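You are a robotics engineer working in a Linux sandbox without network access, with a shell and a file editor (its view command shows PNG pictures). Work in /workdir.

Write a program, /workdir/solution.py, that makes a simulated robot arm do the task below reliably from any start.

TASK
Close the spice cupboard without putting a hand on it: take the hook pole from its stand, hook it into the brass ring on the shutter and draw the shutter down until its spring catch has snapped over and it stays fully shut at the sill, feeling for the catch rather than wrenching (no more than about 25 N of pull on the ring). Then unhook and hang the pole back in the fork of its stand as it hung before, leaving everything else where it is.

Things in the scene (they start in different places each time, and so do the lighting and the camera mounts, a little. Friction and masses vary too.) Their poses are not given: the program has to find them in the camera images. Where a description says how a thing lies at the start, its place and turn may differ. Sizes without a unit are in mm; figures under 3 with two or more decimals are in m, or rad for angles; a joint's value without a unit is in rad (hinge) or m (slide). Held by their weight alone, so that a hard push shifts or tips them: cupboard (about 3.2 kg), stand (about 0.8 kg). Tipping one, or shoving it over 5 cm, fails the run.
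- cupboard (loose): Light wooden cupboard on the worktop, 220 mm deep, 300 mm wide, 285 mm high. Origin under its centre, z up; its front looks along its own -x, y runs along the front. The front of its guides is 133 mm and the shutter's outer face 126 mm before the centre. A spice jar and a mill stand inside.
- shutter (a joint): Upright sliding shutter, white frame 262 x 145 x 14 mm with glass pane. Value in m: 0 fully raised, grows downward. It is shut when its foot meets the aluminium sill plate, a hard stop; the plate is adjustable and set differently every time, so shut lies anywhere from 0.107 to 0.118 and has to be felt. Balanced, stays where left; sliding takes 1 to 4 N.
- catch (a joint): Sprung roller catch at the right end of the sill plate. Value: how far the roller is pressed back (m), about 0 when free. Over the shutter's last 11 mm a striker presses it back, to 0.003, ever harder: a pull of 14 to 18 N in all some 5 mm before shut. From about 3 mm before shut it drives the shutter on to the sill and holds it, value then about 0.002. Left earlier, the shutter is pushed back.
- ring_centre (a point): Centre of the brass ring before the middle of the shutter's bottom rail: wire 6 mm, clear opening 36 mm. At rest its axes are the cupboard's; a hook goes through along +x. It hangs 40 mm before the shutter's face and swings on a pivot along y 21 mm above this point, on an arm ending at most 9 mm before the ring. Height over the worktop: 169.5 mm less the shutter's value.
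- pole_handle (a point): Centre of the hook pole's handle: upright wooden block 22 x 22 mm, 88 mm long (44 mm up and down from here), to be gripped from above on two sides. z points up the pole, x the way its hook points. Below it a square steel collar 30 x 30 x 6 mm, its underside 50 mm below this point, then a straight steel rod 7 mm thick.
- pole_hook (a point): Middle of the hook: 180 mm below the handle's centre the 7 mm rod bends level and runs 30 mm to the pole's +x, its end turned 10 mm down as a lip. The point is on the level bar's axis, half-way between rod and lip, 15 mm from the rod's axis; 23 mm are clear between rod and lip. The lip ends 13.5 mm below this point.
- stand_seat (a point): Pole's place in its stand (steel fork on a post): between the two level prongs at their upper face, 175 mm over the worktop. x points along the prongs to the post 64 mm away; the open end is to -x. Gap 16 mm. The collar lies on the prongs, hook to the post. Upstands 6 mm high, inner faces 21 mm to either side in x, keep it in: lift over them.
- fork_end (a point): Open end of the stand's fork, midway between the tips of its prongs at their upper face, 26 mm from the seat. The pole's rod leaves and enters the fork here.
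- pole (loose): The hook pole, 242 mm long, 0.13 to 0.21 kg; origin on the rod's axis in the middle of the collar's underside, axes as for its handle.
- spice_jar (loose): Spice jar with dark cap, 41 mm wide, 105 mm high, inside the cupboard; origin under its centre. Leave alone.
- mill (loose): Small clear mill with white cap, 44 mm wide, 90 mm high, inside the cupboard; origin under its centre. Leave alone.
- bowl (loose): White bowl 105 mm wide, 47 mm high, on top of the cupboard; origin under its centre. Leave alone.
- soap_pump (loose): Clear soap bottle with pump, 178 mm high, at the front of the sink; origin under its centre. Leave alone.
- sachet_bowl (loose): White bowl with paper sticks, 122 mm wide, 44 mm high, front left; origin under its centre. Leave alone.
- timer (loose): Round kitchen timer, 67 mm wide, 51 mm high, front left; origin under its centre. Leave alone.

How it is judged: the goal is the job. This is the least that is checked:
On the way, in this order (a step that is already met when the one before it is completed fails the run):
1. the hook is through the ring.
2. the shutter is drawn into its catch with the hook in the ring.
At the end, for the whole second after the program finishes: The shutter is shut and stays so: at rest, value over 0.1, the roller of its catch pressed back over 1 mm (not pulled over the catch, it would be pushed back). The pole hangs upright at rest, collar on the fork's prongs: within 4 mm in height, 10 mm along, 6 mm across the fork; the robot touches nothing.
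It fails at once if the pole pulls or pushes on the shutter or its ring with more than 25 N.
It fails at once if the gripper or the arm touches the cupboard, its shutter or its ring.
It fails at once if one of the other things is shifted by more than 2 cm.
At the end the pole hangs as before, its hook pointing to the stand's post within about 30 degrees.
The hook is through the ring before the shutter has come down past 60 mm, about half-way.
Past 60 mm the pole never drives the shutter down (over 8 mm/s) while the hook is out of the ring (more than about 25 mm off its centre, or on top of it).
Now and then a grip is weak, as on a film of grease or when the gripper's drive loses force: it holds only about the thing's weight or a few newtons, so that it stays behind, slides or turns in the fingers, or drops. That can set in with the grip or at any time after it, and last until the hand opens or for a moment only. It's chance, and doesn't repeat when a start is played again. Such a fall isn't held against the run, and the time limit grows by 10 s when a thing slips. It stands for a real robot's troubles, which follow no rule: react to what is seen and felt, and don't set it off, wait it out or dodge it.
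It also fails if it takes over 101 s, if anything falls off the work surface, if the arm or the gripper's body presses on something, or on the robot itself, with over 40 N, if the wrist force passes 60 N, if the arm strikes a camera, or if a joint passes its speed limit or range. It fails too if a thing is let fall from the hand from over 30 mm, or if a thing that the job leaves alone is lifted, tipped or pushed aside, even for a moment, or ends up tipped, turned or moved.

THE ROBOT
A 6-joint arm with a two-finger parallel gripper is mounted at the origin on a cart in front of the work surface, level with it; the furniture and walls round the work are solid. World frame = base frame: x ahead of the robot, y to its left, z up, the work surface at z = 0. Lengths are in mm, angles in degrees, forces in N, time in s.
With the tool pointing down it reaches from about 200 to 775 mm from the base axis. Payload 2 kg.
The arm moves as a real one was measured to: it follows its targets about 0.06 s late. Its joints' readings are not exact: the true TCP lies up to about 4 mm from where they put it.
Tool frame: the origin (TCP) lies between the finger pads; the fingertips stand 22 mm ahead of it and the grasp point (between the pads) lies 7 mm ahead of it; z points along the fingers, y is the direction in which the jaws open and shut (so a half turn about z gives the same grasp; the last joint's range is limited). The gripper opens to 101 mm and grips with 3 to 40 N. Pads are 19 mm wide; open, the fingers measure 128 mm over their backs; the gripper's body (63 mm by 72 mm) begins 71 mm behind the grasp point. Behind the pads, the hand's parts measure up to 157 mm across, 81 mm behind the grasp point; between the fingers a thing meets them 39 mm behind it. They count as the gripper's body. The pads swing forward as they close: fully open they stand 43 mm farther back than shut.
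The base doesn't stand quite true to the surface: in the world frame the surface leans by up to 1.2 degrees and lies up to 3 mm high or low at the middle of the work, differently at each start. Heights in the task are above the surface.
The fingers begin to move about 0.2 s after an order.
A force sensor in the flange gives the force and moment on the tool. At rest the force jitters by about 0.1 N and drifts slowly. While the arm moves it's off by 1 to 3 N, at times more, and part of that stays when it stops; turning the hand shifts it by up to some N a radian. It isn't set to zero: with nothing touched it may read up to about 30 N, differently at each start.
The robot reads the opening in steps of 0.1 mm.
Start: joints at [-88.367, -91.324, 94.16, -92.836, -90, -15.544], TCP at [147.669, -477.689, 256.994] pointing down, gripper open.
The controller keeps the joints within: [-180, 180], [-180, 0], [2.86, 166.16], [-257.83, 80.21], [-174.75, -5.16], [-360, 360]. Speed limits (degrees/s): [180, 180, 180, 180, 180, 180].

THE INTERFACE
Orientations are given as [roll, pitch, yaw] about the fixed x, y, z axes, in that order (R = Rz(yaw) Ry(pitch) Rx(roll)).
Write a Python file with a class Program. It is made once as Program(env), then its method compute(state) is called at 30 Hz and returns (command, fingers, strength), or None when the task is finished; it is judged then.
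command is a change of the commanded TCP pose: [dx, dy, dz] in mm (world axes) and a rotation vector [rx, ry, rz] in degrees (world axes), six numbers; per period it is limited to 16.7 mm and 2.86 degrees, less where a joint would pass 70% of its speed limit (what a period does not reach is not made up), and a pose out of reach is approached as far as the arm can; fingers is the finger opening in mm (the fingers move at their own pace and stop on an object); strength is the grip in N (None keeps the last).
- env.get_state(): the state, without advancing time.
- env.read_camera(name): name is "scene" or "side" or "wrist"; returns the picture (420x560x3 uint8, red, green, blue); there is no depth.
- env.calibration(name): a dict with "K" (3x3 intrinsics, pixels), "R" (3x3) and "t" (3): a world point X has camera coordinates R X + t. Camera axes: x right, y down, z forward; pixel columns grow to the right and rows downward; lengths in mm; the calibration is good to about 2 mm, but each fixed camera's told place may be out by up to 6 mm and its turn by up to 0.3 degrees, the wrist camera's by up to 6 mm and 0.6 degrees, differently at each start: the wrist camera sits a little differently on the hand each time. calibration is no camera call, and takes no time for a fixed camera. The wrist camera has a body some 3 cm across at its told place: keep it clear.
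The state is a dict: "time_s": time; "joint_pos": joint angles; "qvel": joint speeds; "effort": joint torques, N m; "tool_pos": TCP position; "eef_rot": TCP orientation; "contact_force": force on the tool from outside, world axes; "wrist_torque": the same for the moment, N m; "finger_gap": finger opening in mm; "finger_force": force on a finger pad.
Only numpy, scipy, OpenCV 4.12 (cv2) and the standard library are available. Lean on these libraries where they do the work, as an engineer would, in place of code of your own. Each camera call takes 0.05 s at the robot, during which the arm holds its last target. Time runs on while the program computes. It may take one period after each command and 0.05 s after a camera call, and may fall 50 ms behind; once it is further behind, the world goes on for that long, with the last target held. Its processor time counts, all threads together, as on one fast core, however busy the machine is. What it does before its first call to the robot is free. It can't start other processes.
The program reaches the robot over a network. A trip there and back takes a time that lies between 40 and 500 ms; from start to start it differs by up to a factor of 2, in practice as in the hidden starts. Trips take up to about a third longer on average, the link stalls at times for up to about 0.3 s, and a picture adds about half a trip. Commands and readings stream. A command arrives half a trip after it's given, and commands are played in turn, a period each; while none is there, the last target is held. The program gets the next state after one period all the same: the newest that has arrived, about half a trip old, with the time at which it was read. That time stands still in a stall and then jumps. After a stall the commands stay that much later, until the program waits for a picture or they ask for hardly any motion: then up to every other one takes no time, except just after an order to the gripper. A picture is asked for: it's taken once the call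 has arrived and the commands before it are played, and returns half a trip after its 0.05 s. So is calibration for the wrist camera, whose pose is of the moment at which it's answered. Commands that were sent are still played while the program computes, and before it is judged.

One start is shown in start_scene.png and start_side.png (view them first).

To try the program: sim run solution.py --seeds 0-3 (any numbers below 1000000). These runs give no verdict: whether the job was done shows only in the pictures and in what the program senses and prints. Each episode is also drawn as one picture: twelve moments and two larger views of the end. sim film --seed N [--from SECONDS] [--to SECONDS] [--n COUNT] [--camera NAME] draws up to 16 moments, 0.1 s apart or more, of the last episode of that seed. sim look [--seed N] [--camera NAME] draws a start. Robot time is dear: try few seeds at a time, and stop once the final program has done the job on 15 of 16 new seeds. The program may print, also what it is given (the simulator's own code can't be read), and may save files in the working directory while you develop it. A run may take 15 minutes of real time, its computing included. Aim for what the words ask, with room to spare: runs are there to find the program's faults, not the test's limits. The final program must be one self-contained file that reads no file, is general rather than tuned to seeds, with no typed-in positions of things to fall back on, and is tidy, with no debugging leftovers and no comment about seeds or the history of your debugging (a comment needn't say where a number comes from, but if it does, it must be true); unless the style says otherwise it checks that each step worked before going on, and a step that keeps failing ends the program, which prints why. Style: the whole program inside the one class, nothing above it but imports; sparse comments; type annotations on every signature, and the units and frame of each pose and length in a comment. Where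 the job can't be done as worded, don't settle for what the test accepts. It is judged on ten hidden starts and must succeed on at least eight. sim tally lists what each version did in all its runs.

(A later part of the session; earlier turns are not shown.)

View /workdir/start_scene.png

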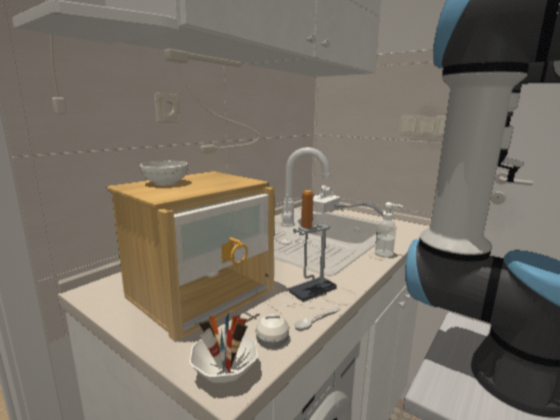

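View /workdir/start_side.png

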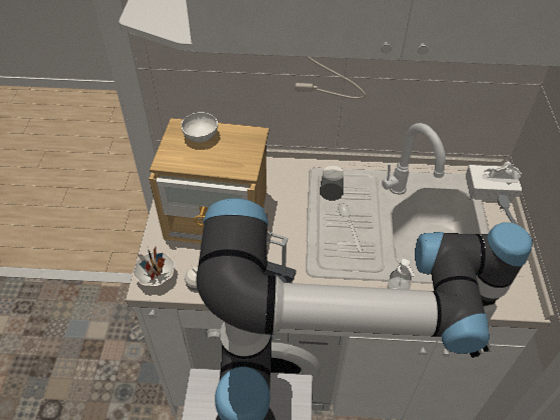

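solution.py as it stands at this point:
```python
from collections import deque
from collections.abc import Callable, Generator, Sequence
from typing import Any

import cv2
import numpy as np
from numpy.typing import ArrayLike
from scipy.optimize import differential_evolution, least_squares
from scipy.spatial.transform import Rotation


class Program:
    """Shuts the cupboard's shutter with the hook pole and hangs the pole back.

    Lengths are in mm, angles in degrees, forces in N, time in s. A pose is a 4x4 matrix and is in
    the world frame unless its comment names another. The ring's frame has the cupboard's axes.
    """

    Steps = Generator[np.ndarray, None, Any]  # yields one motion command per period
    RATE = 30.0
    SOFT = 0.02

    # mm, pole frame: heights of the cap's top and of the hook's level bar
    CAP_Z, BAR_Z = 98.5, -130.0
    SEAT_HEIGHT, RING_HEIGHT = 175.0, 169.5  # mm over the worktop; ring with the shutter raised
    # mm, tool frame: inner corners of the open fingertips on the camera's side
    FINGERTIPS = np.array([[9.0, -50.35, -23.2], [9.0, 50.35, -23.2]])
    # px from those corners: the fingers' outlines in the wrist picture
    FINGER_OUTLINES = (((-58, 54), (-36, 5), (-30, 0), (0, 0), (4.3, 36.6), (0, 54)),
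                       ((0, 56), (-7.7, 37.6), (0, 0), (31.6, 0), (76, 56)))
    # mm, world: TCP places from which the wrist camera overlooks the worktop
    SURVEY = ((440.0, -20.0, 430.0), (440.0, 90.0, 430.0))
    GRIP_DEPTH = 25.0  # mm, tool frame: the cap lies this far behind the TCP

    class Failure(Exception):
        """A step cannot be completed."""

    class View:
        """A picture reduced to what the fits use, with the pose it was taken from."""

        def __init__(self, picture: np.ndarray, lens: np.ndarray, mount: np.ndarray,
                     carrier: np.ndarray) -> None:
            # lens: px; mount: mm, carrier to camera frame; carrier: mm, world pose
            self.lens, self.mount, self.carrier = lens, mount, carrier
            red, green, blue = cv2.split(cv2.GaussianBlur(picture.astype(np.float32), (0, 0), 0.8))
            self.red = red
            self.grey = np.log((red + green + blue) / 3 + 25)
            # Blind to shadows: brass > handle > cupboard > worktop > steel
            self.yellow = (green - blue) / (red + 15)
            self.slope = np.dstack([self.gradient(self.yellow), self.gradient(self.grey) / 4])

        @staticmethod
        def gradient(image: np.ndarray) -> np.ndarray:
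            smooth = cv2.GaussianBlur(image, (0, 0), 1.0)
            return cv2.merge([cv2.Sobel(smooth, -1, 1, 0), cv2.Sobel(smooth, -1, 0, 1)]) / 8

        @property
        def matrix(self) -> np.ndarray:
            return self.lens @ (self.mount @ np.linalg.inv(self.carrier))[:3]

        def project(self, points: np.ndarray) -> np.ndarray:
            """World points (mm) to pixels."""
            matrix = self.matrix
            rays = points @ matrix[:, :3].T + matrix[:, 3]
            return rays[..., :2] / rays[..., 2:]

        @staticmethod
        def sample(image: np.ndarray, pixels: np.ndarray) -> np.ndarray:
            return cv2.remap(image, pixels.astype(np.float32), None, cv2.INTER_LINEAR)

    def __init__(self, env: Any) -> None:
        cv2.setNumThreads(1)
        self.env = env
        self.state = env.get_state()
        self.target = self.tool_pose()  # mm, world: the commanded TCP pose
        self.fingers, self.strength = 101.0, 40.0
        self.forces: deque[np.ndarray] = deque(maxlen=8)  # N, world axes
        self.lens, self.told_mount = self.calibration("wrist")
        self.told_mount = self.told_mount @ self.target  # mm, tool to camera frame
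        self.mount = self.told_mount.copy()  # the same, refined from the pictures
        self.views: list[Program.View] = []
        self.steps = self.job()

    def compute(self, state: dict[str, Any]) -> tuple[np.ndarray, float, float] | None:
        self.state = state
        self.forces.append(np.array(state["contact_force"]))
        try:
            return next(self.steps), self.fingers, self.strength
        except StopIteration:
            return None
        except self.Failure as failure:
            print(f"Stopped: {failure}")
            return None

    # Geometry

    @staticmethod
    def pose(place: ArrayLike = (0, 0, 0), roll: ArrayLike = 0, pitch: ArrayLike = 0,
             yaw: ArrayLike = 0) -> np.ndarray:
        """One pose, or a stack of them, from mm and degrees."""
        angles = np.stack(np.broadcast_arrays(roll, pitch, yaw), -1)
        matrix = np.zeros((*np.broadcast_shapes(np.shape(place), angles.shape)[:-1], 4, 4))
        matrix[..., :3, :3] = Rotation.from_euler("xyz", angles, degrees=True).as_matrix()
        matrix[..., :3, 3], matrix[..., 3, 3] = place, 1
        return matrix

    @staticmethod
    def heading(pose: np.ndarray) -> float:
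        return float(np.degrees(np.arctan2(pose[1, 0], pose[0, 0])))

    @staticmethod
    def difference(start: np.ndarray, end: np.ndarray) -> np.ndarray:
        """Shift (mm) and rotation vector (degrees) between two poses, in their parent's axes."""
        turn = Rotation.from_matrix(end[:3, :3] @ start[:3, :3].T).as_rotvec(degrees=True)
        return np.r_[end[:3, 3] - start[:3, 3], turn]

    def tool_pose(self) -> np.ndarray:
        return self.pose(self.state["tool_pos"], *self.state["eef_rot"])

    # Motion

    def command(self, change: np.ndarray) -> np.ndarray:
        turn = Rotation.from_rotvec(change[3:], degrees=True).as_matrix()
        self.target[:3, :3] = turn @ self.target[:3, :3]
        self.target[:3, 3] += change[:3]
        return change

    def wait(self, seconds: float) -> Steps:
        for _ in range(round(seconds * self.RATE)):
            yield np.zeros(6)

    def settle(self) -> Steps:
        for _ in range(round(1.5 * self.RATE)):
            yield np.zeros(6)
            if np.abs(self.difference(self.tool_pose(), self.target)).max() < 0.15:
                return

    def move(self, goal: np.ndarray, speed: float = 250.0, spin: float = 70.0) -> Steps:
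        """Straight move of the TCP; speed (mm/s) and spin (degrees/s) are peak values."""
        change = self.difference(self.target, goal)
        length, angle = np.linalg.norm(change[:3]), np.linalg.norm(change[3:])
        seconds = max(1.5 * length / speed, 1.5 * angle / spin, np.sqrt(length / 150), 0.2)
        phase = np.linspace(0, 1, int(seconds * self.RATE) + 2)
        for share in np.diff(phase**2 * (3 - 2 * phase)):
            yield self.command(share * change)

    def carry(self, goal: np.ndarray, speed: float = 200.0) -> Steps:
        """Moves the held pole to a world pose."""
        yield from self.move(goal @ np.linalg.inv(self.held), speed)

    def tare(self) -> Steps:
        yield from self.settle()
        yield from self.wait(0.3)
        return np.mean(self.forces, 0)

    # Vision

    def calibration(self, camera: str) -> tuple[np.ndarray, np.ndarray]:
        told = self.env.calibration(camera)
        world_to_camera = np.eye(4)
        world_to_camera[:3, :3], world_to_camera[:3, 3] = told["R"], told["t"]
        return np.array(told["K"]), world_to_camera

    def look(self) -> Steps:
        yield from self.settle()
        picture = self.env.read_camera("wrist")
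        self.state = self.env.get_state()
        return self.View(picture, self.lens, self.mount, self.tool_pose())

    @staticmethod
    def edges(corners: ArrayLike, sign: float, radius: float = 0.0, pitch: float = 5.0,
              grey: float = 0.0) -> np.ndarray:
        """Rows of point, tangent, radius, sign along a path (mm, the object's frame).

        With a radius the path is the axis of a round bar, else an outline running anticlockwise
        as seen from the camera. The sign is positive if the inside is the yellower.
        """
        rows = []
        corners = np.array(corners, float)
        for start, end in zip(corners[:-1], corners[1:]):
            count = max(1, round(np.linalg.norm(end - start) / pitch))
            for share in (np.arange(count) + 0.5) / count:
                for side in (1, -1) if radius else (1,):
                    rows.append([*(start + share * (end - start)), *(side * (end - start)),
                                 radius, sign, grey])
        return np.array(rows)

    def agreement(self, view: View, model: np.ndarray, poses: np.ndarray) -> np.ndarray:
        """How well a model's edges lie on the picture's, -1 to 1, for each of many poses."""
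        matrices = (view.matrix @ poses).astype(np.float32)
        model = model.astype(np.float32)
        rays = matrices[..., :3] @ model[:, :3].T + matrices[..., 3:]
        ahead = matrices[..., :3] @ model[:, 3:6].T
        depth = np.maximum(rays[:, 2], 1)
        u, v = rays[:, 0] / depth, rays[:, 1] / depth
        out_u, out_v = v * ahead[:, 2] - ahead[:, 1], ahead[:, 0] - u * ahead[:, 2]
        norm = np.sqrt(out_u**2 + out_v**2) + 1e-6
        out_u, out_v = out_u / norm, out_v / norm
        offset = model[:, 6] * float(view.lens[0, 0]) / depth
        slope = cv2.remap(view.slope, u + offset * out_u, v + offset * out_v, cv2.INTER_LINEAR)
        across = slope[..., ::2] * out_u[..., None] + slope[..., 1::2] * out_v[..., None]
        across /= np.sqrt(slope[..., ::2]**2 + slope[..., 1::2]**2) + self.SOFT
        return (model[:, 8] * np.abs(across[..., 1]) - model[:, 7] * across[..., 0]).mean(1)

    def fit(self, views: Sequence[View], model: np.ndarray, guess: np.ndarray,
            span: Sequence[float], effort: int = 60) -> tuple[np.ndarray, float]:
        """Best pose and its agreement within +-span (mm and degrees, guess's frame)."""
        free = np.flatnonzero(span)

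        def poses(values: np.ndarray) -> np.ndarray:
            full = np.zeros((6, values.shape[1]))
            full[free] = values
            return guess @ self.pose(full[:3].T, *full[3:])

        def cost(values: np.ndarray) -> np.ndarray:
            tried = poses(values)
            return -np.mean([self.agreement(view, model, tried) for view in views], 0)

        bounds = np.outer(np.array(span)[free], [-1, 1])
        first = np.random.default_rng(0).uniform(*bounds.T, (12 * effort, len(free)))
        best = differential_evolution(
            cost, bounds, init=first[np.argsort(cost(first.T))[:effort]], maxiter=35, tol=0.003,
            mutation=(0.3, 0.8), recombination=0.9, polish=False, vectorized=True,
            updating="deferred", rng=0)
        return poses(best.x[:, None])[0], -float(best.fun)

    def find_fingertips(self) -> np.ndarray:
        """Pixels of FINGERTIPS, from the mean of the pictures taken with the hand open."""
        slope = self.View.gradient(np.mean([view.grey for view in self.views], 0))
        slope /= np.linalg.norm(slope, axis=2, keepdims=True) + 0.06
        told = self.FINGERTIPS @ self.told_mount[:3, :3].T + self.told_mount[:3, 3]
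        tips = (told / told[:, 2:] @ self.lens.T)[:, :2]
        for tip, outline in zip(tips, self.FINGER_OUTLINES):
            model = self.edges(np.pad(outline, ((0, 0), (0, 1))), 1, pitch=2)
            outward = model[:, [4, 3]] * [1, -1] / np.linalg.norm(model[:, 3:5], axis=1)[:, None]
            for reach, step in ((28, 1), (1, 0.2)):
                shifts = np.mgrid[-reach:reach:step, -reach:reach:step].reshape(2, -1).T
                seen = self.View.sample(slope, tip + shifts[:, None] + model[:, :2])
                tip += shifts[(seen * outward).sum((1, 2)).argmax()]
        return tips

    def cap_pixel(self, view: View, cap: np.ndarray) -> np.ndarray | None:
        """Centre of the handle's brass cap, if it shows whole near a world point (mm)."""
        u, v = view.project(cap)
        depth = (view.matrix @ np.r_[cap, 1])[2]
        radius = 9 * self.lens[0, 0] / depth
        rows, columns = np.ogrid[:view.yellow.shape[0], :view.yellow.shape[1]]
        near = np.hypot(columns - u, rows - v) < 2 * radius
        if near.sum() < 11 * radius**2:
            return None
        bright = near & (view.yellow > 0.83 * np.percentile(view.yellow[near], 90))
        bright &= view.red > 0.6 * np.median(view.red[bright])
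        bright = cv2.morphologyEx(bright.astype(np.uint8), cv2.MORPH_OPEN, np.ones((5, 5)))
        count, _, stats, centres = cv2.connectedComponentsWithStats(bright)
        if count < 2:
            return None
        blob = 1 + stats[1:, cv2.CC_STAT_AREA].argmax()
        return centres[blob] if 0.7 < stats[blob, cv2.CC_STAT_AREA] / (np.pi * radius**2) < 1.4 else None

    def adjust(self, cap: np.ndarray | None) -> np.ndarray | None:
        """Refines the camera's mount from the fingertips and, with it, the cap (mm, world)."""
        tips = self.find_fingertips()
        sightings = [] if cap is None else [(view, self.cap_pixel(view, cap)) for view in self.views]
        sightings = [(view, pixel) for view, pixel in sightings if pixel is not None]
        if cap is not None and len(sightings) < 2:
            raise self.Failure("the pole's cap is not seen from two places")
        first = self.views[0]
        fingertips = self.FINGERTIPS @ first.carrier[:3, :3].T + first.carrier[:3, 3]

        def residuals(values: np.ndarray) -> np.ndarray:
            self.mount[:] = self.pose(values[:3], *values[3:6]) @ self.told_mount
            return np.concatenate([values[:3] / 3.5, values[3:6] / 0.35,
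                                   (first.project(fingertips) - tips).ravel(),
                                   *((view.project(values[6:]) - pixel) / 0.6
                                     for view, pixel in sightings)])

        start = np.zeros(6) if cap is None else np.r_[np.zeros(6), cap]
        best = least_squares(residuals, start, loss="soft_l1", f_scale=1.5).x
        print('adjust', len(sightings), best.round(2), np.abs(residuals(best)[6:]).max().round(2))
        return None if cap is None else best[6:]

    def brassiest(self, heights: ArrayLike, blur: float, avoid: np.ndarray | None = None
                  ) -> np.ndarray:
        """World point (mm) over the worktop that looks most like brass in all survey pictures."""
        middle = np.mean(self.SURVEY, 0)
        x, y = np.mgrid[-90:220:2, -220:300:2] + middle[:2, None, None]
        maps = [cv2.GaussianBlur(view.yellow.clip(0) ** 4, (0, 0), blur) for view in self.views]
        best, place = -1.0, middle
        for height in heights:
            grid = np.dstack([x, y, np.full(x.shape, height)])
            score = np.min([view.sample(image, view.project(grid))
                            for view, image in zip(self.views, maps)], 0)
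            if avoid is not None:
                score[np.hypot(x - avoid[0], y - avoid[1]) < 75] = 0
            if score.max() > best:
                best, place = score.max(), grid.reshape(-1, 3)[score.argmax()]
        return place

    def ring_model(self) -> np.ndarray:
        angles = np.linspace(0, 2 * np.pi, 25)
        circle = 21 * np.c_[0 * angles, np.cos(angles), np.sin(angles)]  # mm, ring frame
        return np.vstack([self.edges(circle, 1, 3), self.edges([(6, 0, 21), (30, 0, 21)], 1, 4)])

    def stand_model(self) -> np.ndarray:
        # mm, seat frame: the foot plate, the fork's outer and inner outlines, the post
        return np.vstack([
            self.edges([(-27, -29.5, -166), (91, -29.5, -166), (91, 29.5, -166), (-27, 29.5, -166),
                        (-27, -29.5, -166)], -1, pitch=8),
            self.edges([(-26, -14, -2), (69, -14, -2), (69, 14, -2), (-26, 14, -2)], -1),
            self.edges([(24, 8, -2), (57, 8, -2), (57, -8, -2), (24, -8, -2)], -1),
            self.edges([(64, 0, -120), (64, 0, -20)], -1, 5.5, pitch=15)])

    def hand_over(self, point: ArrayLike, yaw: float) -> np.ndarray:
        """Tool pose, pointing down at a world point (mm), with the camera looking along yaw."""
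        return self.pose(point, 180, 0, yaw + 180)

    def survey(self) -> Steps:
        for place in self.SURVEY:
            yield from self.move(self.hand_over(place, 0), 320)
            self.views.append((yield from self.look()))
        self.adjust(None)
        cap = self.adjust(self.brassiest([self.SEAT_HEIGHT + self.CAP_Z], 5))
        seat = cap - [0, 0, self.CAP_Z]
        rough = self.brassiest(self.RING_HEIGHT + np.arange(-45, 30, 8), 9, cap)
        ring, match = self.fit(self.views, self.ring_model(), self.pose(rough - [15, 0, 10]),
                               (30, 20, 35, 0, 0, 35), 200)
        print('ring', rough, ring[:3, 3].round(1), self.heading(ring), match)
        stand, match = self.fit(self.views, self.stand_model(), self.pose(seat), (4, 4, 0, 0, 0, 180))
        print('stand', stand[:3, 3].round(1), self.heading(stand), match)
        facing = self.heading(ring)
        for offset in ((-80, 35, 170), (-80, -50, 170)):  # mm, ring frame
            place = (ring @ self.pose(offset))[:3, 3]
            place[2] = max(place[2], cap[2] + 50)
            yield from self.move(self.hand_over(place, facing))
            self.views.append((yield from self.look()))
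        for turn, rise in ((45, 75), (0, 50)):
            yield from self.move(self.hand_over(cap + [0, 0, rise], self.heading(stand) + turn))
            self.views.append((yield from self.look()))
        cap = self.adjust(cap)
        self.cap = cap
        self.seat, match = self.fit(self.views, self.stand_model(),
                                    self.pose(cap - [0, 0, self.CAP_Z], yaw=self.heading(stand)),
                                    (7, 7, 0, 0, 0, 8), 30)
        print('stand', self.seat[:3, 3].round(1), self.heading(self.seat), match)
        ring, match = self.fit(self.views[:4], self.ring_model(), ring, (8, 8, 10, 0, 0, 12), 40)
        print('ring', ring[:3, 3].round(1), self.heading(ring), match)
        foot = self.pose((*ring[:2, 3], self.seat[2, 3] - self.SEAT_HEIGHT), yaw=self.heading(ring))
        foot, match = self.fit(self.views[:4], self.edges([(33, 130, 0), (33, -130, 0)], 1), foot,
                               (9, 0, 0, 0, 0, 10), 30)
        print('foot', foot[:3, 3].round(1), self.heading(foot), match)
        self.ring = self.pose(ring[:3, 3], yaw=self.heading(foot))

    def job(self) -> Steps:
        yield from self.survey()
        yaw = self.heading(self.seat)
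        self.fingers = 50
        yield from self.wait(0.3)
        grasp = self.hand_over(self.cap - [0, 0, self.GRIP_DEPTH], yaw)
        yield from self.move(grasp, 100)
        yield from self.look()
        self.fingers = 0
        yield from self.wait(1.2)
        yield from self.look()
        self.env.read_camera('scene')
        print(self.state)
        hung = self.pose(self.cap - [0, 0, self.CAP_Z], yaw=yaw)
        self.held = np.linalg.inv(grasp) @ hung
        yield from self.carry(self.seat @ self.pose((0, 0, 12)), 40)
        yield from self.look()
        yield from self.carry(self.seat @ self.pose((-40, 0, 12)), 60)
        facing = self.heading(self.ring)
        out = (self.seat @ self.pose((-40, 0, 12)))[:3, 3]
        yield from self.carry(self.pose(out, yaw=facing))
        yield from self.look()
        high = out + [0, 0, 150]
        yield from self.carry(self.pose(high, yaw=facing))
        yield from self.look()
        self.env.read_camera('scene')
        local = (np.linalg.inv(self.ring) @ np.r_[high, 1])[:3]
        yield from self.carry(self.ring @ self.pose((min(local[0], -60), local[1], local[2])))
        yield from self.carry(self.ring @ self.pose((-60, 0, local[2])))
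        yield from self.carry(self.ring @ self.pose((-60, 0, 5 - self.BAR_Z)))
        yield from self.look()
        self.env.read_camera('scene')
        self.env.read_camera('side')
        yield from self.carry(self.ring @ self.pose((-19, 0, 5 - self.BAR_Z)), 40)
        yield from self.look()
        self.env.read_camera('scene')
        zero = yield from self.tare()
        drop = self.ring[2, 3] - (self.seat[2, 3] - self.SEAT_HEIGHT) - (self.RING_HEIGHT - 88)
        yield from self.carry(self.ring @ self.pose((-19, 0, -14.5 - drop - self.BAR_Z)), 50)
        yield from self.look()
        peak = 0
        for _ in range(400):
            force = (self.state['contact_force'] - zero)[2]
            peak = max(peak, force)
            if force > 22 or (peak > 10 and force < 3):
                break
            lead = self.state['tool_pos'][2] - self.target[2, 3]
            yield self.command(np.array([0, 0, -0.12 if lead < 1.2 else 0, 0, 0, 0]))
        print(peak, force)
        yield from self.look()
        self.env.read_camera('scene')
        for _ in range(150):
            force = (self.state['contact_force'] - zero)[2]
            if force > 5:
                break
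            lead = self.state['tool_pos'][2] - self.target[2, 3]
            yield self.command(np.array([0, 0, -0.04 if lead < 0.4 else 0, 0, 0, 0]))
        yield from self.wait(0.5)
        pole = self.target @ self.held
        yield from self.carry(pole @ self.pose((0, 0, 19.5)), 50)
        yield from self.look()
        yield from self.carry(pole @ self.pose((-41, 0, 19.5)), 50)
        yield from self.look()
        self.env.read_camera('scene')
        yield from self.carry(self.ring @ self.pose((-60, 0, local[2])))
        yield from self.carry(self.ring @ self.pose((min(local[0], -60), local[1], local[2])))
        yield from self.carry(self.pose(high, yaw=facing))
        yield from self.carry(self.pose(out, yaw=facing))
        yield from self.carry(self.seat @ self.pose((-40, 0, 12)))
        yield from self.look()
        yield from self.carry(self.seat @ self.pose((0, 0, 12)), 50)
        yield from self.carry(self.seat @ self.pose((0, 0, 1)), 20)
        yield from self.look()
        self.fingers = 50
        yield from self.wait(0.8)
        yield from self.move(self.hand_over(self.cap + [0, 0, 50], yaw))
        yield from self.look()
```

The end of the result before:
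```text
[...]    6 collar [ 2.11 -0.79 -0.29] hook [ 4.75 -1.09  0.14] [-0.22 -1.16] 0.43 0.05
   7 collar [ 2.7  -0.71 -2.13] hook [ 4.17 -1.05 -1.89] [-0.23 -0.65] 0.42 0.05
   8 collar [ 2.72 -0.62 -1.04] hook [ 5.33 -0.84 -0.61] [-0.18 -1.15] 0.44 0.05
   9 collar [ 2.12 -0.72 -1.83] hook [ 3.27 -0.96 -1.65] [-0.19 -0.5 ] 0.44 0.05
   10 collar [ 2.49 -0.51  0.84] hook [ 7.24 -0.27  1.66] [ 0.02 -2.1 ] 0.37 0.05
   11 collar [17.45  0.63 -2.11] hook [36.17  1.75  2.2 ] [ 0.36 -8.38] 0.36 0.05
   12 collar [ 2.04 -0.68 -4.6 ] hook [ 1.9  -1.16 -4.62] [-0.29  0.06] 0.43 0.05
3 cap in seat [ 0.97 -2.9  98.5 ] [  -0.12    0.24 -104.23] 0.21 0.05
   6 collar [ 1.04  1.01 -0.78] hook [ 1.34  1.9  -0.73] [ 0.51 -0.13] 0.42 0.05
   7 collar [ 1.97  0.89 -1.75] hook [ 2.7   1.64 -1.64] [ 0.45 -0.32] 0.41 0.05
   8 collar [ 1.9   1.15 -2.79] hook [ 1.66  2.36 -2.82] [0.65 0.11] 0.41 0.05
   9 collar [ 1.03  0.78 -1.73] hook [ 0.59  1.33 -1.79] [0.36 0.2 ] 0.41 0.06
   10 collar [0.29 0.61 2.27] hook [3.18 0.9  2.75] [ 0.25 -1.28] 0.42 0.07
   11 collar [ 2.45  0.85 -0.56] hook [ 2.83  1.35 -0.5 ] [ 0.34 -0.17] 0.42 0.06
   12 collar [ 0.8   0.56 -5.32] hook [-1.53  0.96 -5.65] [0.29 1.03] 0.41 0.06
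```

```bash
cd /workdir; cp solution.py v1.py; python3 - <<'E'
s=open('solution.py').read()
head=s[:s.index("    # Motion\n")]
head=head.replace("from collections.abc import Callable, Generator, Sequence","from collections.abc import Generator, Sequence")
head=head.replace("    SOFT = 0.02\n","")
head=head.replace("""    GRIP_DEPTH = 25.0  # mm, tool frame: the cap lies this far behind the TCP

    class Failure(Exception):
        \"\"\"A step cannot be completed.\"\"\"
""","""    GRIP_DEPTH = 25.0  # mm, tool frame: the cap lies this far behind the TCP
    CLEAR = 168.0  # mm, seat frame: height of the collar when the hook is above the fork
    REACH = 20.0  # mm, pole frame: the ring's wire crosses the bar this far from the rod
    LEAN = 4.0  # degrees towards the cupboard, so that the hand pushes nearly through the wire
    # mm, ring frame: the bar's height when it passes the opening and when it lies on the wire
    PASSING, BEARING = 5.5, -14.5

    class Failure(Exception):
        \"\"\"The job cannot be completed.\"\"\"

    class Upset(Exception):
        \"\"\"A step went wrong in a way that another try may mend.\"\"\"

    class Dropped(Exception):
        \"\"\"The pole is no longer between the fingers.\"\"\"
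""")
head=head.replace("""            self.red = red
""","")
head=head.replace("""  # N, world axes
""","""  # N, tool axes
""")
head=head.replace("""        self.views: list[Program.View] = []
""","""        # mm, world: the stand's seat, the ring's centre, the top of the pole's cap when it hangs
        self.seat, self.ring, self.cap = np.eye(4), np.eye(4), np.zeros(3)
        # mm, tool frame: the pole's pose in the hand, and that pose as the camera last saw it
        self.held: np.ndarray | None = None
        self.seen = np.eye(4)
        self.slant = 0.0  # degrees, ring frame: direction in which the hook enters the ring
        self.shut = False
""")
head=head.replace("""        self.forces.append(np.array(state["contact_force"]))""","""        self.forces.append(self.tool_pose()[:3, :3].T @ state["contact_force"])""")
body='''    def level(self, place: ArrayLike, yaw: float) -> np.ndarray:
        """Pose at a world point (mm), square to the worktop."""
        pose = self.seat @ self.pose(yaw=yaw - self.heading(self.seat))
        pose[:3, 3] = place
        return pose

    def hand_at(self, place: ArrayLike, yaw: float) -> np.ndarray:
        """Tool pose at a world point (mm), pointing down, with the camera looking along yaw."""
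        return self.level(place, yaw) @ self.pose(roll=180, yaw=180)

    def pole_at_ring(self, height: float, slant: float = 0.0, back: float = 0.0) -> np.ndarray:
        """Pole pose with its bar at a height in the ring, drawn back along the slant (mm)."""
        return (self.ring @ self.pose(yaw=slant) @ self.pose((-back, 0, height), pitch=self.LEAN)
                @ self.pose((-self.REACH, 0, -self.BAR_Z)))

    def bar(self) -> np.ndarray:
        """Where the held pole's bar is meant to cross the wire (mm, ring frame)."""
        point = np.linalg.inv(self.ring) @ self.tool_pose() @ self.held
        return point[:3] @ [self.REACH, 0, self.BAR_Z, 1]

    def travel_left(self, value: float) -> float:
        """How far (mm) the shutter has to come down to reach a value (mm)."""
        ring_height = (np.linalg.inv(self.seat) @ self.ring)[2, 3] + self.SEAT_HEIGHT
        return value - (self.RING_HEIGHT - ring_height)

    def choose_slant(self) -> float:
        """The straightest way into the ring that keeps the rod clear of the stand's fork."""
        def clearance(slant: float) -> float:
            rods = np.array([(np.linalg.inv(self.seat) @ self.pole_at_ring(0, slant, back))[:2]
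                             @ [0, 0, -100, 1] for back in (10, 20, 30)])  # mm, seat frame
            return min(18.0, np.linalg.norm(rods - rods.clip((-26, -14), (69, 14)), axis=1).min())

        return max((0, -15, 15, -30, 30, -42, 42), key=clearance)

    def route(self) -> list[np.ndarray]:
        """Pole poses from above the seat, round the cupboard's corner, to before the ring."""
        start = self.seat @ self.pose((0, 0, self.CLEAR))
        end = self.pole_at_ring(self.PASSING, self.slant, 30)
        here, there = ((np.linalg.inv(self.ring) @ pose) for pose in (start, end))  # ring frame
        across, along = max(0, here[0, 3] - there[0, 3]), abs(here[1, 3] - there[1, 3])
        share = across / (across + along + 1)
        corner = self.pose(here[:3, 3] - [across, 0, 0],
                           yaw=(1 - share) * self.heading(here) + share * self.slant)
        there[2, 3] = here[2, 3]
        return [start, self.ring @ corner, self.ring @ there, end]

    # Motion

    def command(self, change: np.ndarray) -> np.ndarray:
        if self.held is not None and self.state["finger_gap"] < 12:
            self.held = None
            raise self.Dropped
        turn = Rotation.from_rotvec(change[3:], degrees=True).as_matrix()
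        self.target[:3, :3] = turn @ self.target[:3, :3]
        self.target[:3, 3] += change[:3]
        return change

    def wait(self, seconds: float) -> Steps:
        for _ in range(round(seconds * self.RATE)):
            yield self.command(np.zeros(6))

    def settle(self) -> Steps:
        for _ in range(round(1.2 * self.RATE)):
            yield self.command(np.zeros(6))
            error = np.abs(self.difference(self.tool_pose(), self.target)).max()
            if error < 0.4:
                return
        if error > 3:
            self.target = self.tool_pose()  # the controller dropped part of the motion

    def force(self) -> np.ndarray:
        return np.median(list(self.forces)[-3:], 0)

    def tare(self) -> Steps:
        yield from self.settle()
        yield from self.wait(0.2)
        return np.mean(self.forces, 0)

    def move(self, *goals: np.ndarray, speed: float = 240.0, guard: float = np.inf) -> Steps:
        """Takes the TCP through world poses at speed (mm/s); backs off from a force over guard."""
        changes, last = [], self.target
        for goal in goals:
            change = self.difference(last, goal)
            seconds = max(np.linalg.norm(change[:3]) / speed, np.linalg.norm(change[3:]) / 72)
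            count = int(seconds * self.RATE) + 1
            changes += [change / count] * count
            last = goal
        window = np.hanning(15 if speed > 100 else 9)
        zero, start = self.force(), self.tool_pose()
        trail: deque[np.ndarray] = deque(maxlen=6)  # mm, world: where the TCP has just been
        for change in convolve(changes, window[:, None] / window.sum()):
            trail.append(self.tool_pose())
            turned = np.radians(np.linalg.norm(self.difference(start, trail[-1])[3:]))
            if np.linalg.norm(self.force() - zero) > guard + 6 * turned:
                yield from self.move(trail[0], speed=100)
                raise self.Upset("the pole or the hand met something on its way")
            yield self.command(change)
        yield self.command(self.difference(self.target, last))

    def carry(self, *goals: np.ndarray, speed: float = 220.0, guard: float = 10.0) -> Steps:
        """Takes the held pole through world poses."""
        yield from self.move(*(goal @ np.linalg.inv(self.held) for goal in goals), speed=speed,
                             guard=guard)

    def press(self, zero: np.ndarray, limit: float, depth: float, lead: float) -> Steps:
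        """Creeps down by at most depth (mm); returns "stop", "snap" or "nothing".

        The target stays within lead (mm) of the reported TCP, which bounds the force however
        late the readings come.
        """
        down = -self.seat[:3, 2]
        floor = down @ self.target[:3, 3] + depth
        trace, peak, stamp = [], 0.0, -1.0
        for _ in range(round(20 * self.RATE)):
            load, reached = (zero - self.force())[2], down @ self.state["tool_pos"]
            trace.append((reached, load))
            peak = max(peak, load)
            rise = load - min(earlier for place, earlier in trace if place > reached - 1)
            if load > limit or (load > 16.5 and rise > 5):
                return "stop"
            if peak > 10 and load < min(5.0, 0.3 * peak):
                return "snap"
            aim = down @ self.target[:3, 3]
            if aim > floor:
                break
            least = 0.02 if self.state["time_s"] > stamp else 0.0
            stamp = self.state["time_s"]
            yield self.command(np.r_[down * np.clip(reached + lead - aim, least, lead / 7), 0, 0, 0])
        return "nothing"

    def set_fingers(self, opening: float) -> Steps:
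        """Moves the fingers to an opening (mm), or as far as they go."""
        self.fingers = opening
        for _ in range(round(2.5 * self.RATE)):
            yield self.command(np.zeros(6))
            gripping = opening == 0 and self.state["finger_force"] > 0.5 * self.strength
            if gripping or abs(self.state["finger_gap"] - opening) < 2:
                return

    # Vision

'''
vis=s[s.index("    def calibration("):s.index("    def find_fingertips(")]
vis=vis.replace("self.SOFT","0.025")
vis=vis.replace("span: Sequence[float], effort: int = 60)","span: Sequence[float], effort: int = 50)")
vis=vis.replace('''Rows of point, tangent, radius, sign along''','''Rows of point, tangent, radius, sign, grey along''').replace('''The sign is positive if the inside is the yellower.''','''The sign is positive if the inside is the yellower; grey is the
        weight of a step in brightness either way.''')
rest='''    def cap_model(self) -> np.ndarray:
        angles = np.linspace(0, 2 * np.pi, 21)
        return self.edges(9.2 * np.c_[np.cos(angles), np.sin(angles), 0 * angles], 1, pitch=1.5)

    def pole_model(self) -> np.ndarray:
        # mm, pole frame, as seen from behind the hook: cap, handle, collar, rod, rod's bend
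        cap = self.cap_model()
        cap[:, 2] = self.CAP_Z
        return np.vstack([
            cap, self.edges([(-8, 10.8, 88), (-8, 10.8, 10)], 1),
            self.edges([(-8, -10.8, 10), (-8, -10.8, 88)], 1),
            self.edges([(-9, 7, 6.5), (-9, -7, 6.5)], 1, pitch=1.2),
            self.edges([(-15, 15, 0), (-15, -15, 0)], -0.6, pitch=3, grey=0.6),
            self.edges([(0, 0, -127), (0, 0, -80)], -0.6, 3.5, 15, grey=0.6),
            self.edges([(0, -1.5, -130), (0, 1.5, -130)], -0.6, 3.5, 0.5, grey=0.6)[1::2]])

    def ring_model(self) -> np.ndarray:
        angles = np.linspace(0, 2 * np.pi, 25)
        circle = 21 * np.c_[0 * angles, np.cos(angles), np.sin(angles)]  # mm, ring frame
        return np.vstack([self.edges(circle, 1, 3), self.edges([(6, 0, 21), (30, 0, 21)], 1, 4)])

    def stand_model(self) -> np.ndarray:
        # mm, seat frame: the foot plate, the fork's outer and inner outlines, the post
        return np.vstack([
            self.edges([(-27, -29.5, -166), (91, -29.5, -166), (91, 29.5, -166), (-27, 29.5, -166),
                        (-27, -29.5, -166)], -0.6, pitch=8, grey=0.6),
            self.edges([(-26, -14, -2), (69, -14, -2), (69, 14, -2), (-26, 14, -2)], -1, grey=0.4),
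            self.edges([(24, 8, -2), (57, 8, -2), (57, -8, -2), (24, -8, -2)], -1, grey=0.4),
            self.edges([(64, 0, -120), (64, 0, -20)], -1, 5.5, 15, grey=0.4)])

    def find_fingertips(self, views: Sequence[View]) -> np.ndarray:
        """Pixels of FINGERTIPS, from the mean of pictures taken with the hand open."""
        slope = self.View.gradient(np.mean([view.grey for view in views], 0))
        slope /= np.linalg.norm(slope, axis=2, keepdims=True) + 0.06
        told = self.FINGERTIPS @ self.told_mount[:3, :3].T + self.told_mount[:3, 3]
        tips = (told / told[:, 2:] @ self.lens.T)[:, :2]
        for tip, outline in zip(tips, self.FINGER_OUTLINES):
            model = self.edges(np.pad(outline, ((0, 0), (0, 1))), 1, pitch=2)
            outward = model[:, [4, 3]] * [1, -1] / np.linalg.norm(model[:, 3:5], axis=1)[:, None]
            for reach, step in ((28, 1), (1, 0.2)):
                shifts = np.mgrid[-reach:reach:step, -reach:reach:step].reshape(2, -1).T
                seen = self.View.sample(slope, tip + shifts[:, None] + model[:, :2])
                tip += shifts[(seen * outward).sum((1, 2)).argmax()]
        return tips

    def cap_sightings(self, views: Sequence[View], cap: np.ndarray
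                      ) -> list[tuple[View, np.ndarray]]:
        """The cap's pixel in each view that shows it near a world point (mm)."""
        model = self.cap_model()
        fits = [self.fit([view], model, self.pose(cap), (12, 12, 0, 0, 0, 0), 25) for view in views]
        print('  caps', np.array([m for _, m in fits]))
        return [(view, view.project(pose[:3, 3]))
                for view, (pose, match) in zip(views, fits) if match > 0.4]

    def calibrate(self, views: Sequence[View], cap: np.ndarray | None = None) -> None:
        """Refines the camera's mount from the fingertips and, given a rough place, the cap."""
        tips = self.find_fingertips(views)
        sightings = [] if cap is None else self.cap_sightings(views, cap)
        if cap is not None and len(sightings) < 2:
            raise self.Failure("the pole's cap is not seen from two places")
        fingertips = self.FINGERTIPS @ views[0].carrier[:3, :3].T + views[0].carrier[:3, 3]

        def residuals(values: np.ndarray) -> np.ndarray:
            self.mount[:] = self.pose(values[:3], *values[3:6]) @ self.told_mount
            return np.concatenate([
                values[:3] / 3.5, values[3:6] / 0.35, (views[0].project(fingertips) - tips).ravel(),
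                *((view.project(values[6:]) - pixel) / 0.6 for view, pixel in sightings)])

        start = np.zeros(6) if cap is None else np.r_[np.zeros(6), cap]
        best = least_squares(residuals, start, loss="soft_l1", f_scale=1.5).x
        print('calibrate', len(sightings), best.round(2), np.abs(residuals(best)[6:]).max().round(2))
        residuals(best)
        if cap is not None:
            self.cap = best[6:]

    def brassiest(self, views: Sequence[View], heights: ArrayLike, blur: float,
                  avoid: np.ndarray | None = None) -> np.ndarray:
        """World point (mm) at one of some heights that looks most like brass in all views."""
        middle = np.mean(self.SURVEY, 0)
        x, y = np.mgrid[-90:220:2, -220:300:2] + middle[:2, None, None]
        maps = [cv2.GaussianBlur(view.yellow.clip(0) ** 4, (0, 0), blur) for view in views]
        if avoid is not None:
            for view, image in zip(views, maps):
                cv2.circle(image, view.project(avoid).astype(int), 16, 0, cv2.FILLED)
        grid = np.vstack([np.dstack([x, y, np.full(x.shape, height)]) for height in heights])
        score = np.min([view.sample(image, view.project(grid))
                        for view, image in zip(views, maps)], 0)
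        return grid.reshape(-1, 3)[score.argmax()]

    def view_ring(self) -> Steps:
        views = []
        rise = max(170, self.cap[2] + 50 - self.ring[2, 3])
        for side in (35, -50):
            place = self.ring[:3] @ [45 - 0.73 * rise, side, rise, 1]
            yield from self.move(self.hand_at(place, self.heading(self.ring)))
            views.append((yield from self.look()))
        return views

    def view_stand(self, turns: Sequence[float]) -> Steps:
        views = []
        for turn in turns:
            place = self.cap + [0, 0, 50 + turn / 2]
            yield from self.move(self.hand_at(place, self.heading(self.seat) + turn))
            views.append((yield from self.look()))
        return views

    def fit_ring(self, views: Sequence[View], heights: float) -> None:
        """Refines the ring's pose, whose height may be out by heights (mm)."""
        ring, match = self.fit(views, self.ring_model(), self.ring, (8, 8, heights, 0, 0, 12))
        if match < 0.2:
            raise self.Failure("the ring is not seen")
        self.ring = self.level(ring[:3, 3], self.heading(ring))
        foot = self.ring @ self.pose((33, 0, self.travel_left(0) * -1 - self.RING_HEIGHT))
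        foot, match2 = self.fit(views, self.edges([(0, 130, 0), (0, -130, 0)], 1), foot,
                               (9, 0, 0, 0, 0, 10), 30)
        self.ring = self.level(ring[:3, 3], self.heading(foot))
        self.slant = self.choose_slant()
        print('ring', ring[:3, 3], round(self.heading(ring), 1), round(self.heading(foot), 1), round(match, 2), round(match2, 2), 'value', round(-self.travel_left(0), 1), 'slant', self.slant)

    def survey(self) -> Steps:
        views = []
        for place in self.SURVEY:
            yield from self.move(self.hand_at(place, 0))
            views.append((yield from self.look()))
        self.calibrate(views)
        self.calibrate(views, self.brassiest(views, [self.SEAT_HEIGHT + self.CAP_Z], 5))
        brass = self.brassiest(views, self.RING_HEIGHT + np.arange(-45, 30, 8), 9, self.cap)
        self.ring, m = self.fit(views, self.ring_model(), self.pose(brass - [15, 0, 10]),
                                (30, 25, 35, 0, 0, 35), 200)
        self.seat, m2 = self.fit(views, self.stand_model(), self.pose(self.cap - [0, 0, self.CAP_Z]),
                                (5, 5, 0, 0, 0, 180), 80)
        print('rough', self.ring[:3, 3], round(m, 2), self.heading(self.seat), round(m2, 2))
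        views += yield from self.view_ring()
        views += yield from self.view_stand((45, 0))
        self.calibrate(views, self.cap)
        guess = self.level(self.cap - [0, 0, self.CAP_Z], self.heading(self.seat))
        self.seat, match = self.fit(views, self.stand_model(), guess, (8, 8, 0, 1.5, 1.5, 6))
        print('seat', self.seat[:3, 3], Rotation.from_matrix(self.seat[:3, :3]).as_euler('xyz', degrees=True), round(match, 2), 'cap', (np.linalg.inv(self.seat) @ np.r_[self.cap, 1])[:3])
        if match < 0.15:
            raise self.Failure("the stand is not seen")
        self.fit_ring(views, 12)
        print('LAYOUT', (np.linalg.inv(self.ring) @ self.seat)[:3, 3])

    def find_pole(self) -> Steps:
        """Looks for the pole in its stand; returns the collar's place (mm, seat frame) or None."""
        self.cap = self.seat[:3] @ [0, 0, self.CAP_Z, 1]
        sightings = self.cap_sightings((yield from self.view_stand((0, 45))), self.cap)
        if len(sightings) < 2:
            return None
        (first, first_pixel), (second, second_pixel) = sightings
        cap = cv2.triangulatePoints(first.matrix, second.matrix, first_pixel, second_pixel).ravel()
        self.cap = cap[:3] / cap[3]
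        return np.linalg.inv(self.seat)[:3] @ np.r_[self.cap, 1] - [0, 0, self.CAP_Z]

    def see_pole(self, view: View, span: Sequence[float], guess: np.ndarray
                 ) -> tuple[np.ndarray, float]:
        """Fits the held pole's pose (mm, tool frame), turning it about the pads."""
        pads = np.linalg.inv(guess)[2] @ [0, 0, 7, 1]  # mm, pole frame
        model = self.pole_model()
        model[:, 2] -= pads
        pose, match = self.fit([view], model, view.carrier @ guess @ self.pose((0, 0, pads)), span,
                               150 if max(span) > 10 else 40)
        return np.linalg.inv(view.carrier) @ pose @ self.pose((0, 0, -pads)), match

    def slipped(self) -> Steps:
        """Measures the pole's pose in the hand anew; returns whether it has changed."""
        view = self.last_view = yield from self.look()
        near = (2.5, 1.5, 3, 1, 2, 0)
        seen, match = self.see_pole(view, near, self.seen)
        far, far_match = self.see_pole(view, near, self.see_pole(view, (9, 0, 45, 0, 30, 0), self.seen)[0])
        if far_match > match + 0.04:
            seen, match = far, far_match
        marks = np.array([[0, 0, self.CAP_Z, 1], [0, 0, 6, 1]])  # mm, pole frame
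        before, after = (view.project((marks @ (view.carrier @ pose).T)[:, :3])
                         for pose in (self.seen, seen))
        print(f"  t={self.state['time_s']:.1f} hold", (after - before)[:, 1], self.difference(self.seen, seen)[[0, 1, 2, 4]], round(match, 2), round(far_match, 2), round(self.state['finger_force'], 1))
        if np.abs(after - before).max() < 3.5:
            return False
        self.held = seen @ np.linalg.inv(self.seen) @ self.held
        self.seen = seen
        return True

    def check_grip(self) -> Steps:
        if (yield from self.slipped()):
            raise self.Upset("the pole slipped in the fingers")

    # The job

    def take(self) -> Steps:
        """Grips the hanging pole and raises its collar over the upstands."""
        for _ in range(3):
            grasp = self.hand_at(self.cap - self.GRIP_DEPTH * self.seat[:3, 2], self.heading(self.seat))
            self.fingers = 46
            yield from self.move(grasp @ self.pose((0, 0, -75)))
            yield from self.set_fingers(46)
            yield from self.move(grasp, speed=90, guard=10)
            yield from self.settle()
            yield from self.set_fingers(0)
            if 19 < self.state["finger_gap"] < 24:
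                self.held = self.pose((0, 0, self.CAP_Z - self.GRIP_DEPTH), 180, 0, 180)
                self.seen, m = self.see_pole((yield from self.look()), (4, 1.5, 4, 1, 3, 0), self.held)
                print('ref', self.difference(self.held, self.seen), m)
                yield from self.carry(self.target @ self.held @ self.pose((0, 0, 10)),
                                      self.seat @ self.pose((0, 0, 16)), speed=60, guard=14)
                if not (yield from self.slipped()):
                    return
                yield from self.set_down()
            else:
                yield from self.let_go()
            if (yield from self.find_pole()) is None:
                raise self.Dropped
        raise self.Failure("no firm grip on the pole in three tries")

    def hook(self) -> Steps:
        """From before the ring, puts the hook through and sees that the ring follows it."""
        yield from self.carry(self.pole_at_ring(self.PASSING, self.slant),
                              self.pole_at_ring(self.PASSING), speed=35, guard=6)
        zero = yield from self.tare()
        first = np.clip(self.travel_left(86), 0, 8)
        yield from self.draw(first)
        yield from self.check_grip()
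        ring, match = self.fit([self.last_view], self.ring_model(), self.ring, (6, 8, 0, 0, 0, 0), 30)
        shift = (np.linalg.inv(self.ring) @ ring)[:2, 3]
        print('  ring check', shift, round(match, 2))
        if match < 0.2 or np.abs(shift).max() > 5.5:
            raise self.Upset("the ring is not on the hook")
        self.ring = self.ring @ self.pose((0, shift[1], 0))
        return zero

    def draw(self, travel: float) -> Steps:
        yield from self.carry(self.pole_at_ring(self.BEARING - travel), speed=45)
        self.ring = self.ring @ self.pose((0, 0, -travel))

    def latch(self, zero: np.ndarray) -> Steps:
        """Draws the shutter over its catch and feels for the sill behind it."""
        yield from self.draw(max(0, self.travel_left(88)))  # the catch begins at 96 or later
        yield from self.check_grip()
        snapped = False
        for _ in range(4):
            if snapped:
                felt = yield from self.press(zero, 6, 7, 0.9)
            else:
                felt = yield from self.press(zero, 21, self.travel_left(132), 1.6)
            print(f"  t={self.state['time_s']:.1f}", felt, 'load', (zero - self.force())[2].round(1), 'value', round(self.BEARING - self.bar()[2] - self.travel_left(0), 1))
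            if felt == "stop":
                yield from self.move(self.tool_pose() @ self.pose((0, 0, -1.5)), speed=20)
            slipped = yield from self.slipped()
            self.follow_ring()
            if felt == "stop" and not slipped and self.travel_left(99) < 0:
                self.shut = True
                return
            lean = self.difference(self.pole_at_ring(0), self.target @ self.held)[3:]
            if felt == "nothing" or np.linalg.norm(lean) > 5:
                break
            snapped = felt == "snap" and not slipped
        raise self.Upset("the catch and the sill were not felt")

    def follow_ring(self) -> None:
        """The ring is no higher than the hook lets it be."""
        self.ring = self.ring @ self.pose((0, 0, min(0, self.bar()[2] - self.BEARING)))

    def unhook(self) -> Steps:
        self.follow_ring()
        for _ in range(3):
            goals = [self.pole_at_ring(self.PASSING), self.pole_at_ring(self.PASSING, self.slant)]
            yield from self.carry(*goals, speed=50, guard=14)
            if not (yield from self.slipped()):
                yield from self.carry(self.pole_at_ring(self.PASSING, self.slant, 30), speed=45, guard=6)
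                if not (yield from self.slipped()) or self.bar()[0] < -18:
                    return
        raise self.Failure("the hook does not come out of the ring")

    def hang(self) -> Steps:
        """From above the stand, passes the hook down between the prongs."""
        for height in (self.CLEAR, 20):
            for _ in range(3):
                yield from self.carry(self.seat @ self.pose((0, 0, height)), speed=100)
                if not (yield from self.slipped()):
                    break
        yield from self.set_down()

    def set_down(self) -> Steps:
        yield from self.carry(self.seat @ self.pose((0, 0, 9)), speed=60)
        felt = yield from self.press((yield from self.tare()), 3.5, 18, 2.0)
        print('  set down', felt, (np.linalg.inv(self.seat) @ self.tool_pose() @ self.held)[:3, 3])
        yield from self.move(self.tool_pose(), speed=60)
        yield from self.let_go()

    def let_go(self) -> Steps:
        self.held = None
        yield from self.set_fingers(46)
        yield from self.move(self.target @ self.pose((0, 0, -65)), speed=150)

    def use_pole(self) -> Steps:
        """One trip of the pole: from its stand to the ring and back."""
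        yield from self.carry(self.seat @ self.pose((0, 0, self.CLEAR)), speed=100, guard=7)
        yield from self.carry(*self.route()[1:])
        hooked = False
        try:
            yield from self.check_grip()
            hooked = True
            yield from self.latch((yield from self.hook()))
        except self.Upset as upset:
            print(f"Trying again: {upset}")
            yield from self.slipped()
        if hooked:
            yield from self.unhook()
        yield from self.carry(*self.route()[-2::-1])
        yield from self.hang()

    def job(self) -> Steps:
        yield from self.survey()
        for _ in range(4):
            try:
                yield from self.take()
                yield from self.set_down() if self.shut else self.use_pole()
            except self.Dropped:
                print("DROPPED", self.state['time_s'])
                yield from self.wait(1)
                self.fingers = 101
                yield from self.move(self.pose((0, 0, 420 - self.target[2, 3])) @ self.target)
                for place in self.SURVEY:
                    yield from self.move(self.hand_at(place, 0))
                    yield from self.look()
                self.env.read_camera('scene')
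            except self.Upset as upset:
                raise self.Failure(upset) from upset
            collar = yield from self.find_pole()
            print('collar', collar)
            if collar is None:
                raise self.Failure("the pole is not in its stand")
            if self.shut and (np.abs(collar) < (8, 5, 3)).all():
                print("Done: the shutter is latched and the pole hangs in its stand")
                return
            if not self.shut:
                self.fit_ring((yield from self.view_ring()), 20)
        raise self.Failure("the job is not done after four tries")
'''
head=head.replace("from scipy.spatial","from scipy.signal import convolve\nfrom scipy.spatial")
open('solution.py','w').write(head+body+vis+rest)
E
cat solution.py wrap.txt > dev.py; sim run dev.py --seeds 16
```

```text
seed 16: ran (47.33 s, 0.97 s of it while the program computed)
  peaks (forces smoothed over 0.04 s; joint_speed as a share of its limit): {'wrist_N': 24.71, 'joint_speed': 0.44}
  printed:
    calibrate 0 [-1.58  3.15 -1.65 -0.08 -0.    0.21] 0.37
      caps [0.72 0.69]
    calibrate 2 [ -1.56   3.14  -1.65  -0.08  -0.01   0.23 481.67  41.64 276.14] 0.31
    rough [541.82  45.21 148.15] 0.47 -104.00499220161117 0.33
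      caps [0.72 0.69 0.7  0.73 0.68 0.61]
    calibrate 6 [ -1.43   2.71  -1.39  -0.26  -0.03   0.24 481.14  41.75 275.66] 0.4
    seat [481.74  42.42 177.16] [  -0.22   -0.76 -104.18] 0.31 cap [ 2.09 -0.8  98.48]
    ring [542.14  45.14 145.88] -4.0 -3.5 0.43 0.47 value 25.3 slant -42
    LAYOUT [-60.31  -6.82  30.82]
    ref [-1.66 -0.29  0.79  0.2  -1.32  0.  ] 0.41613253951072693
      t=14.9 hold [ 0.88 -1.55] [ 0.34 -0.38  1.72  1.25] 0.42 0.42 34.8
      t=18.9 hold [ 0.8  -0.35] [-0.04  0.63  0.7   0.52] 0.48 0.48 34.8
      t=22.4 hold [ 0.7  -1.59] [ 1.7   0.38 -1.25  0.59] 0.5 0.51 35.0
      ring check [0.4  0.62] 0.38
      t=24.3 hold [ 0.53 -0.84] [ 0.73  0.46 -0.28  0.44] 0.53 0.53 35.0
      t=28.8 snap load 3.7 value 106.8
      t=29.2 hold [ 0.6  -1.27] [0.8  0.34 0.24 0.74] 0.52 0.52 34.9
      t=30.0 stop load 6.3 value 109.7
      t=30.8 hold [ 0.78 -1.22] [ 1.31  0.38 -0.97  0.52] 0.52 0.52 35.0
      t=32.5 hold [ 0.85 -0.69] [0.33 0.61 0.41 0.62] 0.52 0.52 35.0
      t=33.9 hold [ 1.19 -0.37] [-0.3   0.53  1.33  0.78] 0.48 0.48 35.0
      t=36.6 hold [0.35 0.16] [ 0.33  0.37 -0.96 -0.15] 0.46 0.46 35.0
      t=39.0 hold [ 0.54 -1.39] [ 0.48 -0.58  1.12  0.95] 0.42 0.42 34.9
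      set down stop [-0.02  0.16  0.22]
      caps [0.61 0.69]
    collar [-0.24 -0.07  0.9 ]
    Done: the shutter is latched and the pole hangs in its stand
    /workdir/d/r_004_2447_394.pkl
seed 16 drawn, picture: /workdir/pics/film_9_16.png
1 run
```

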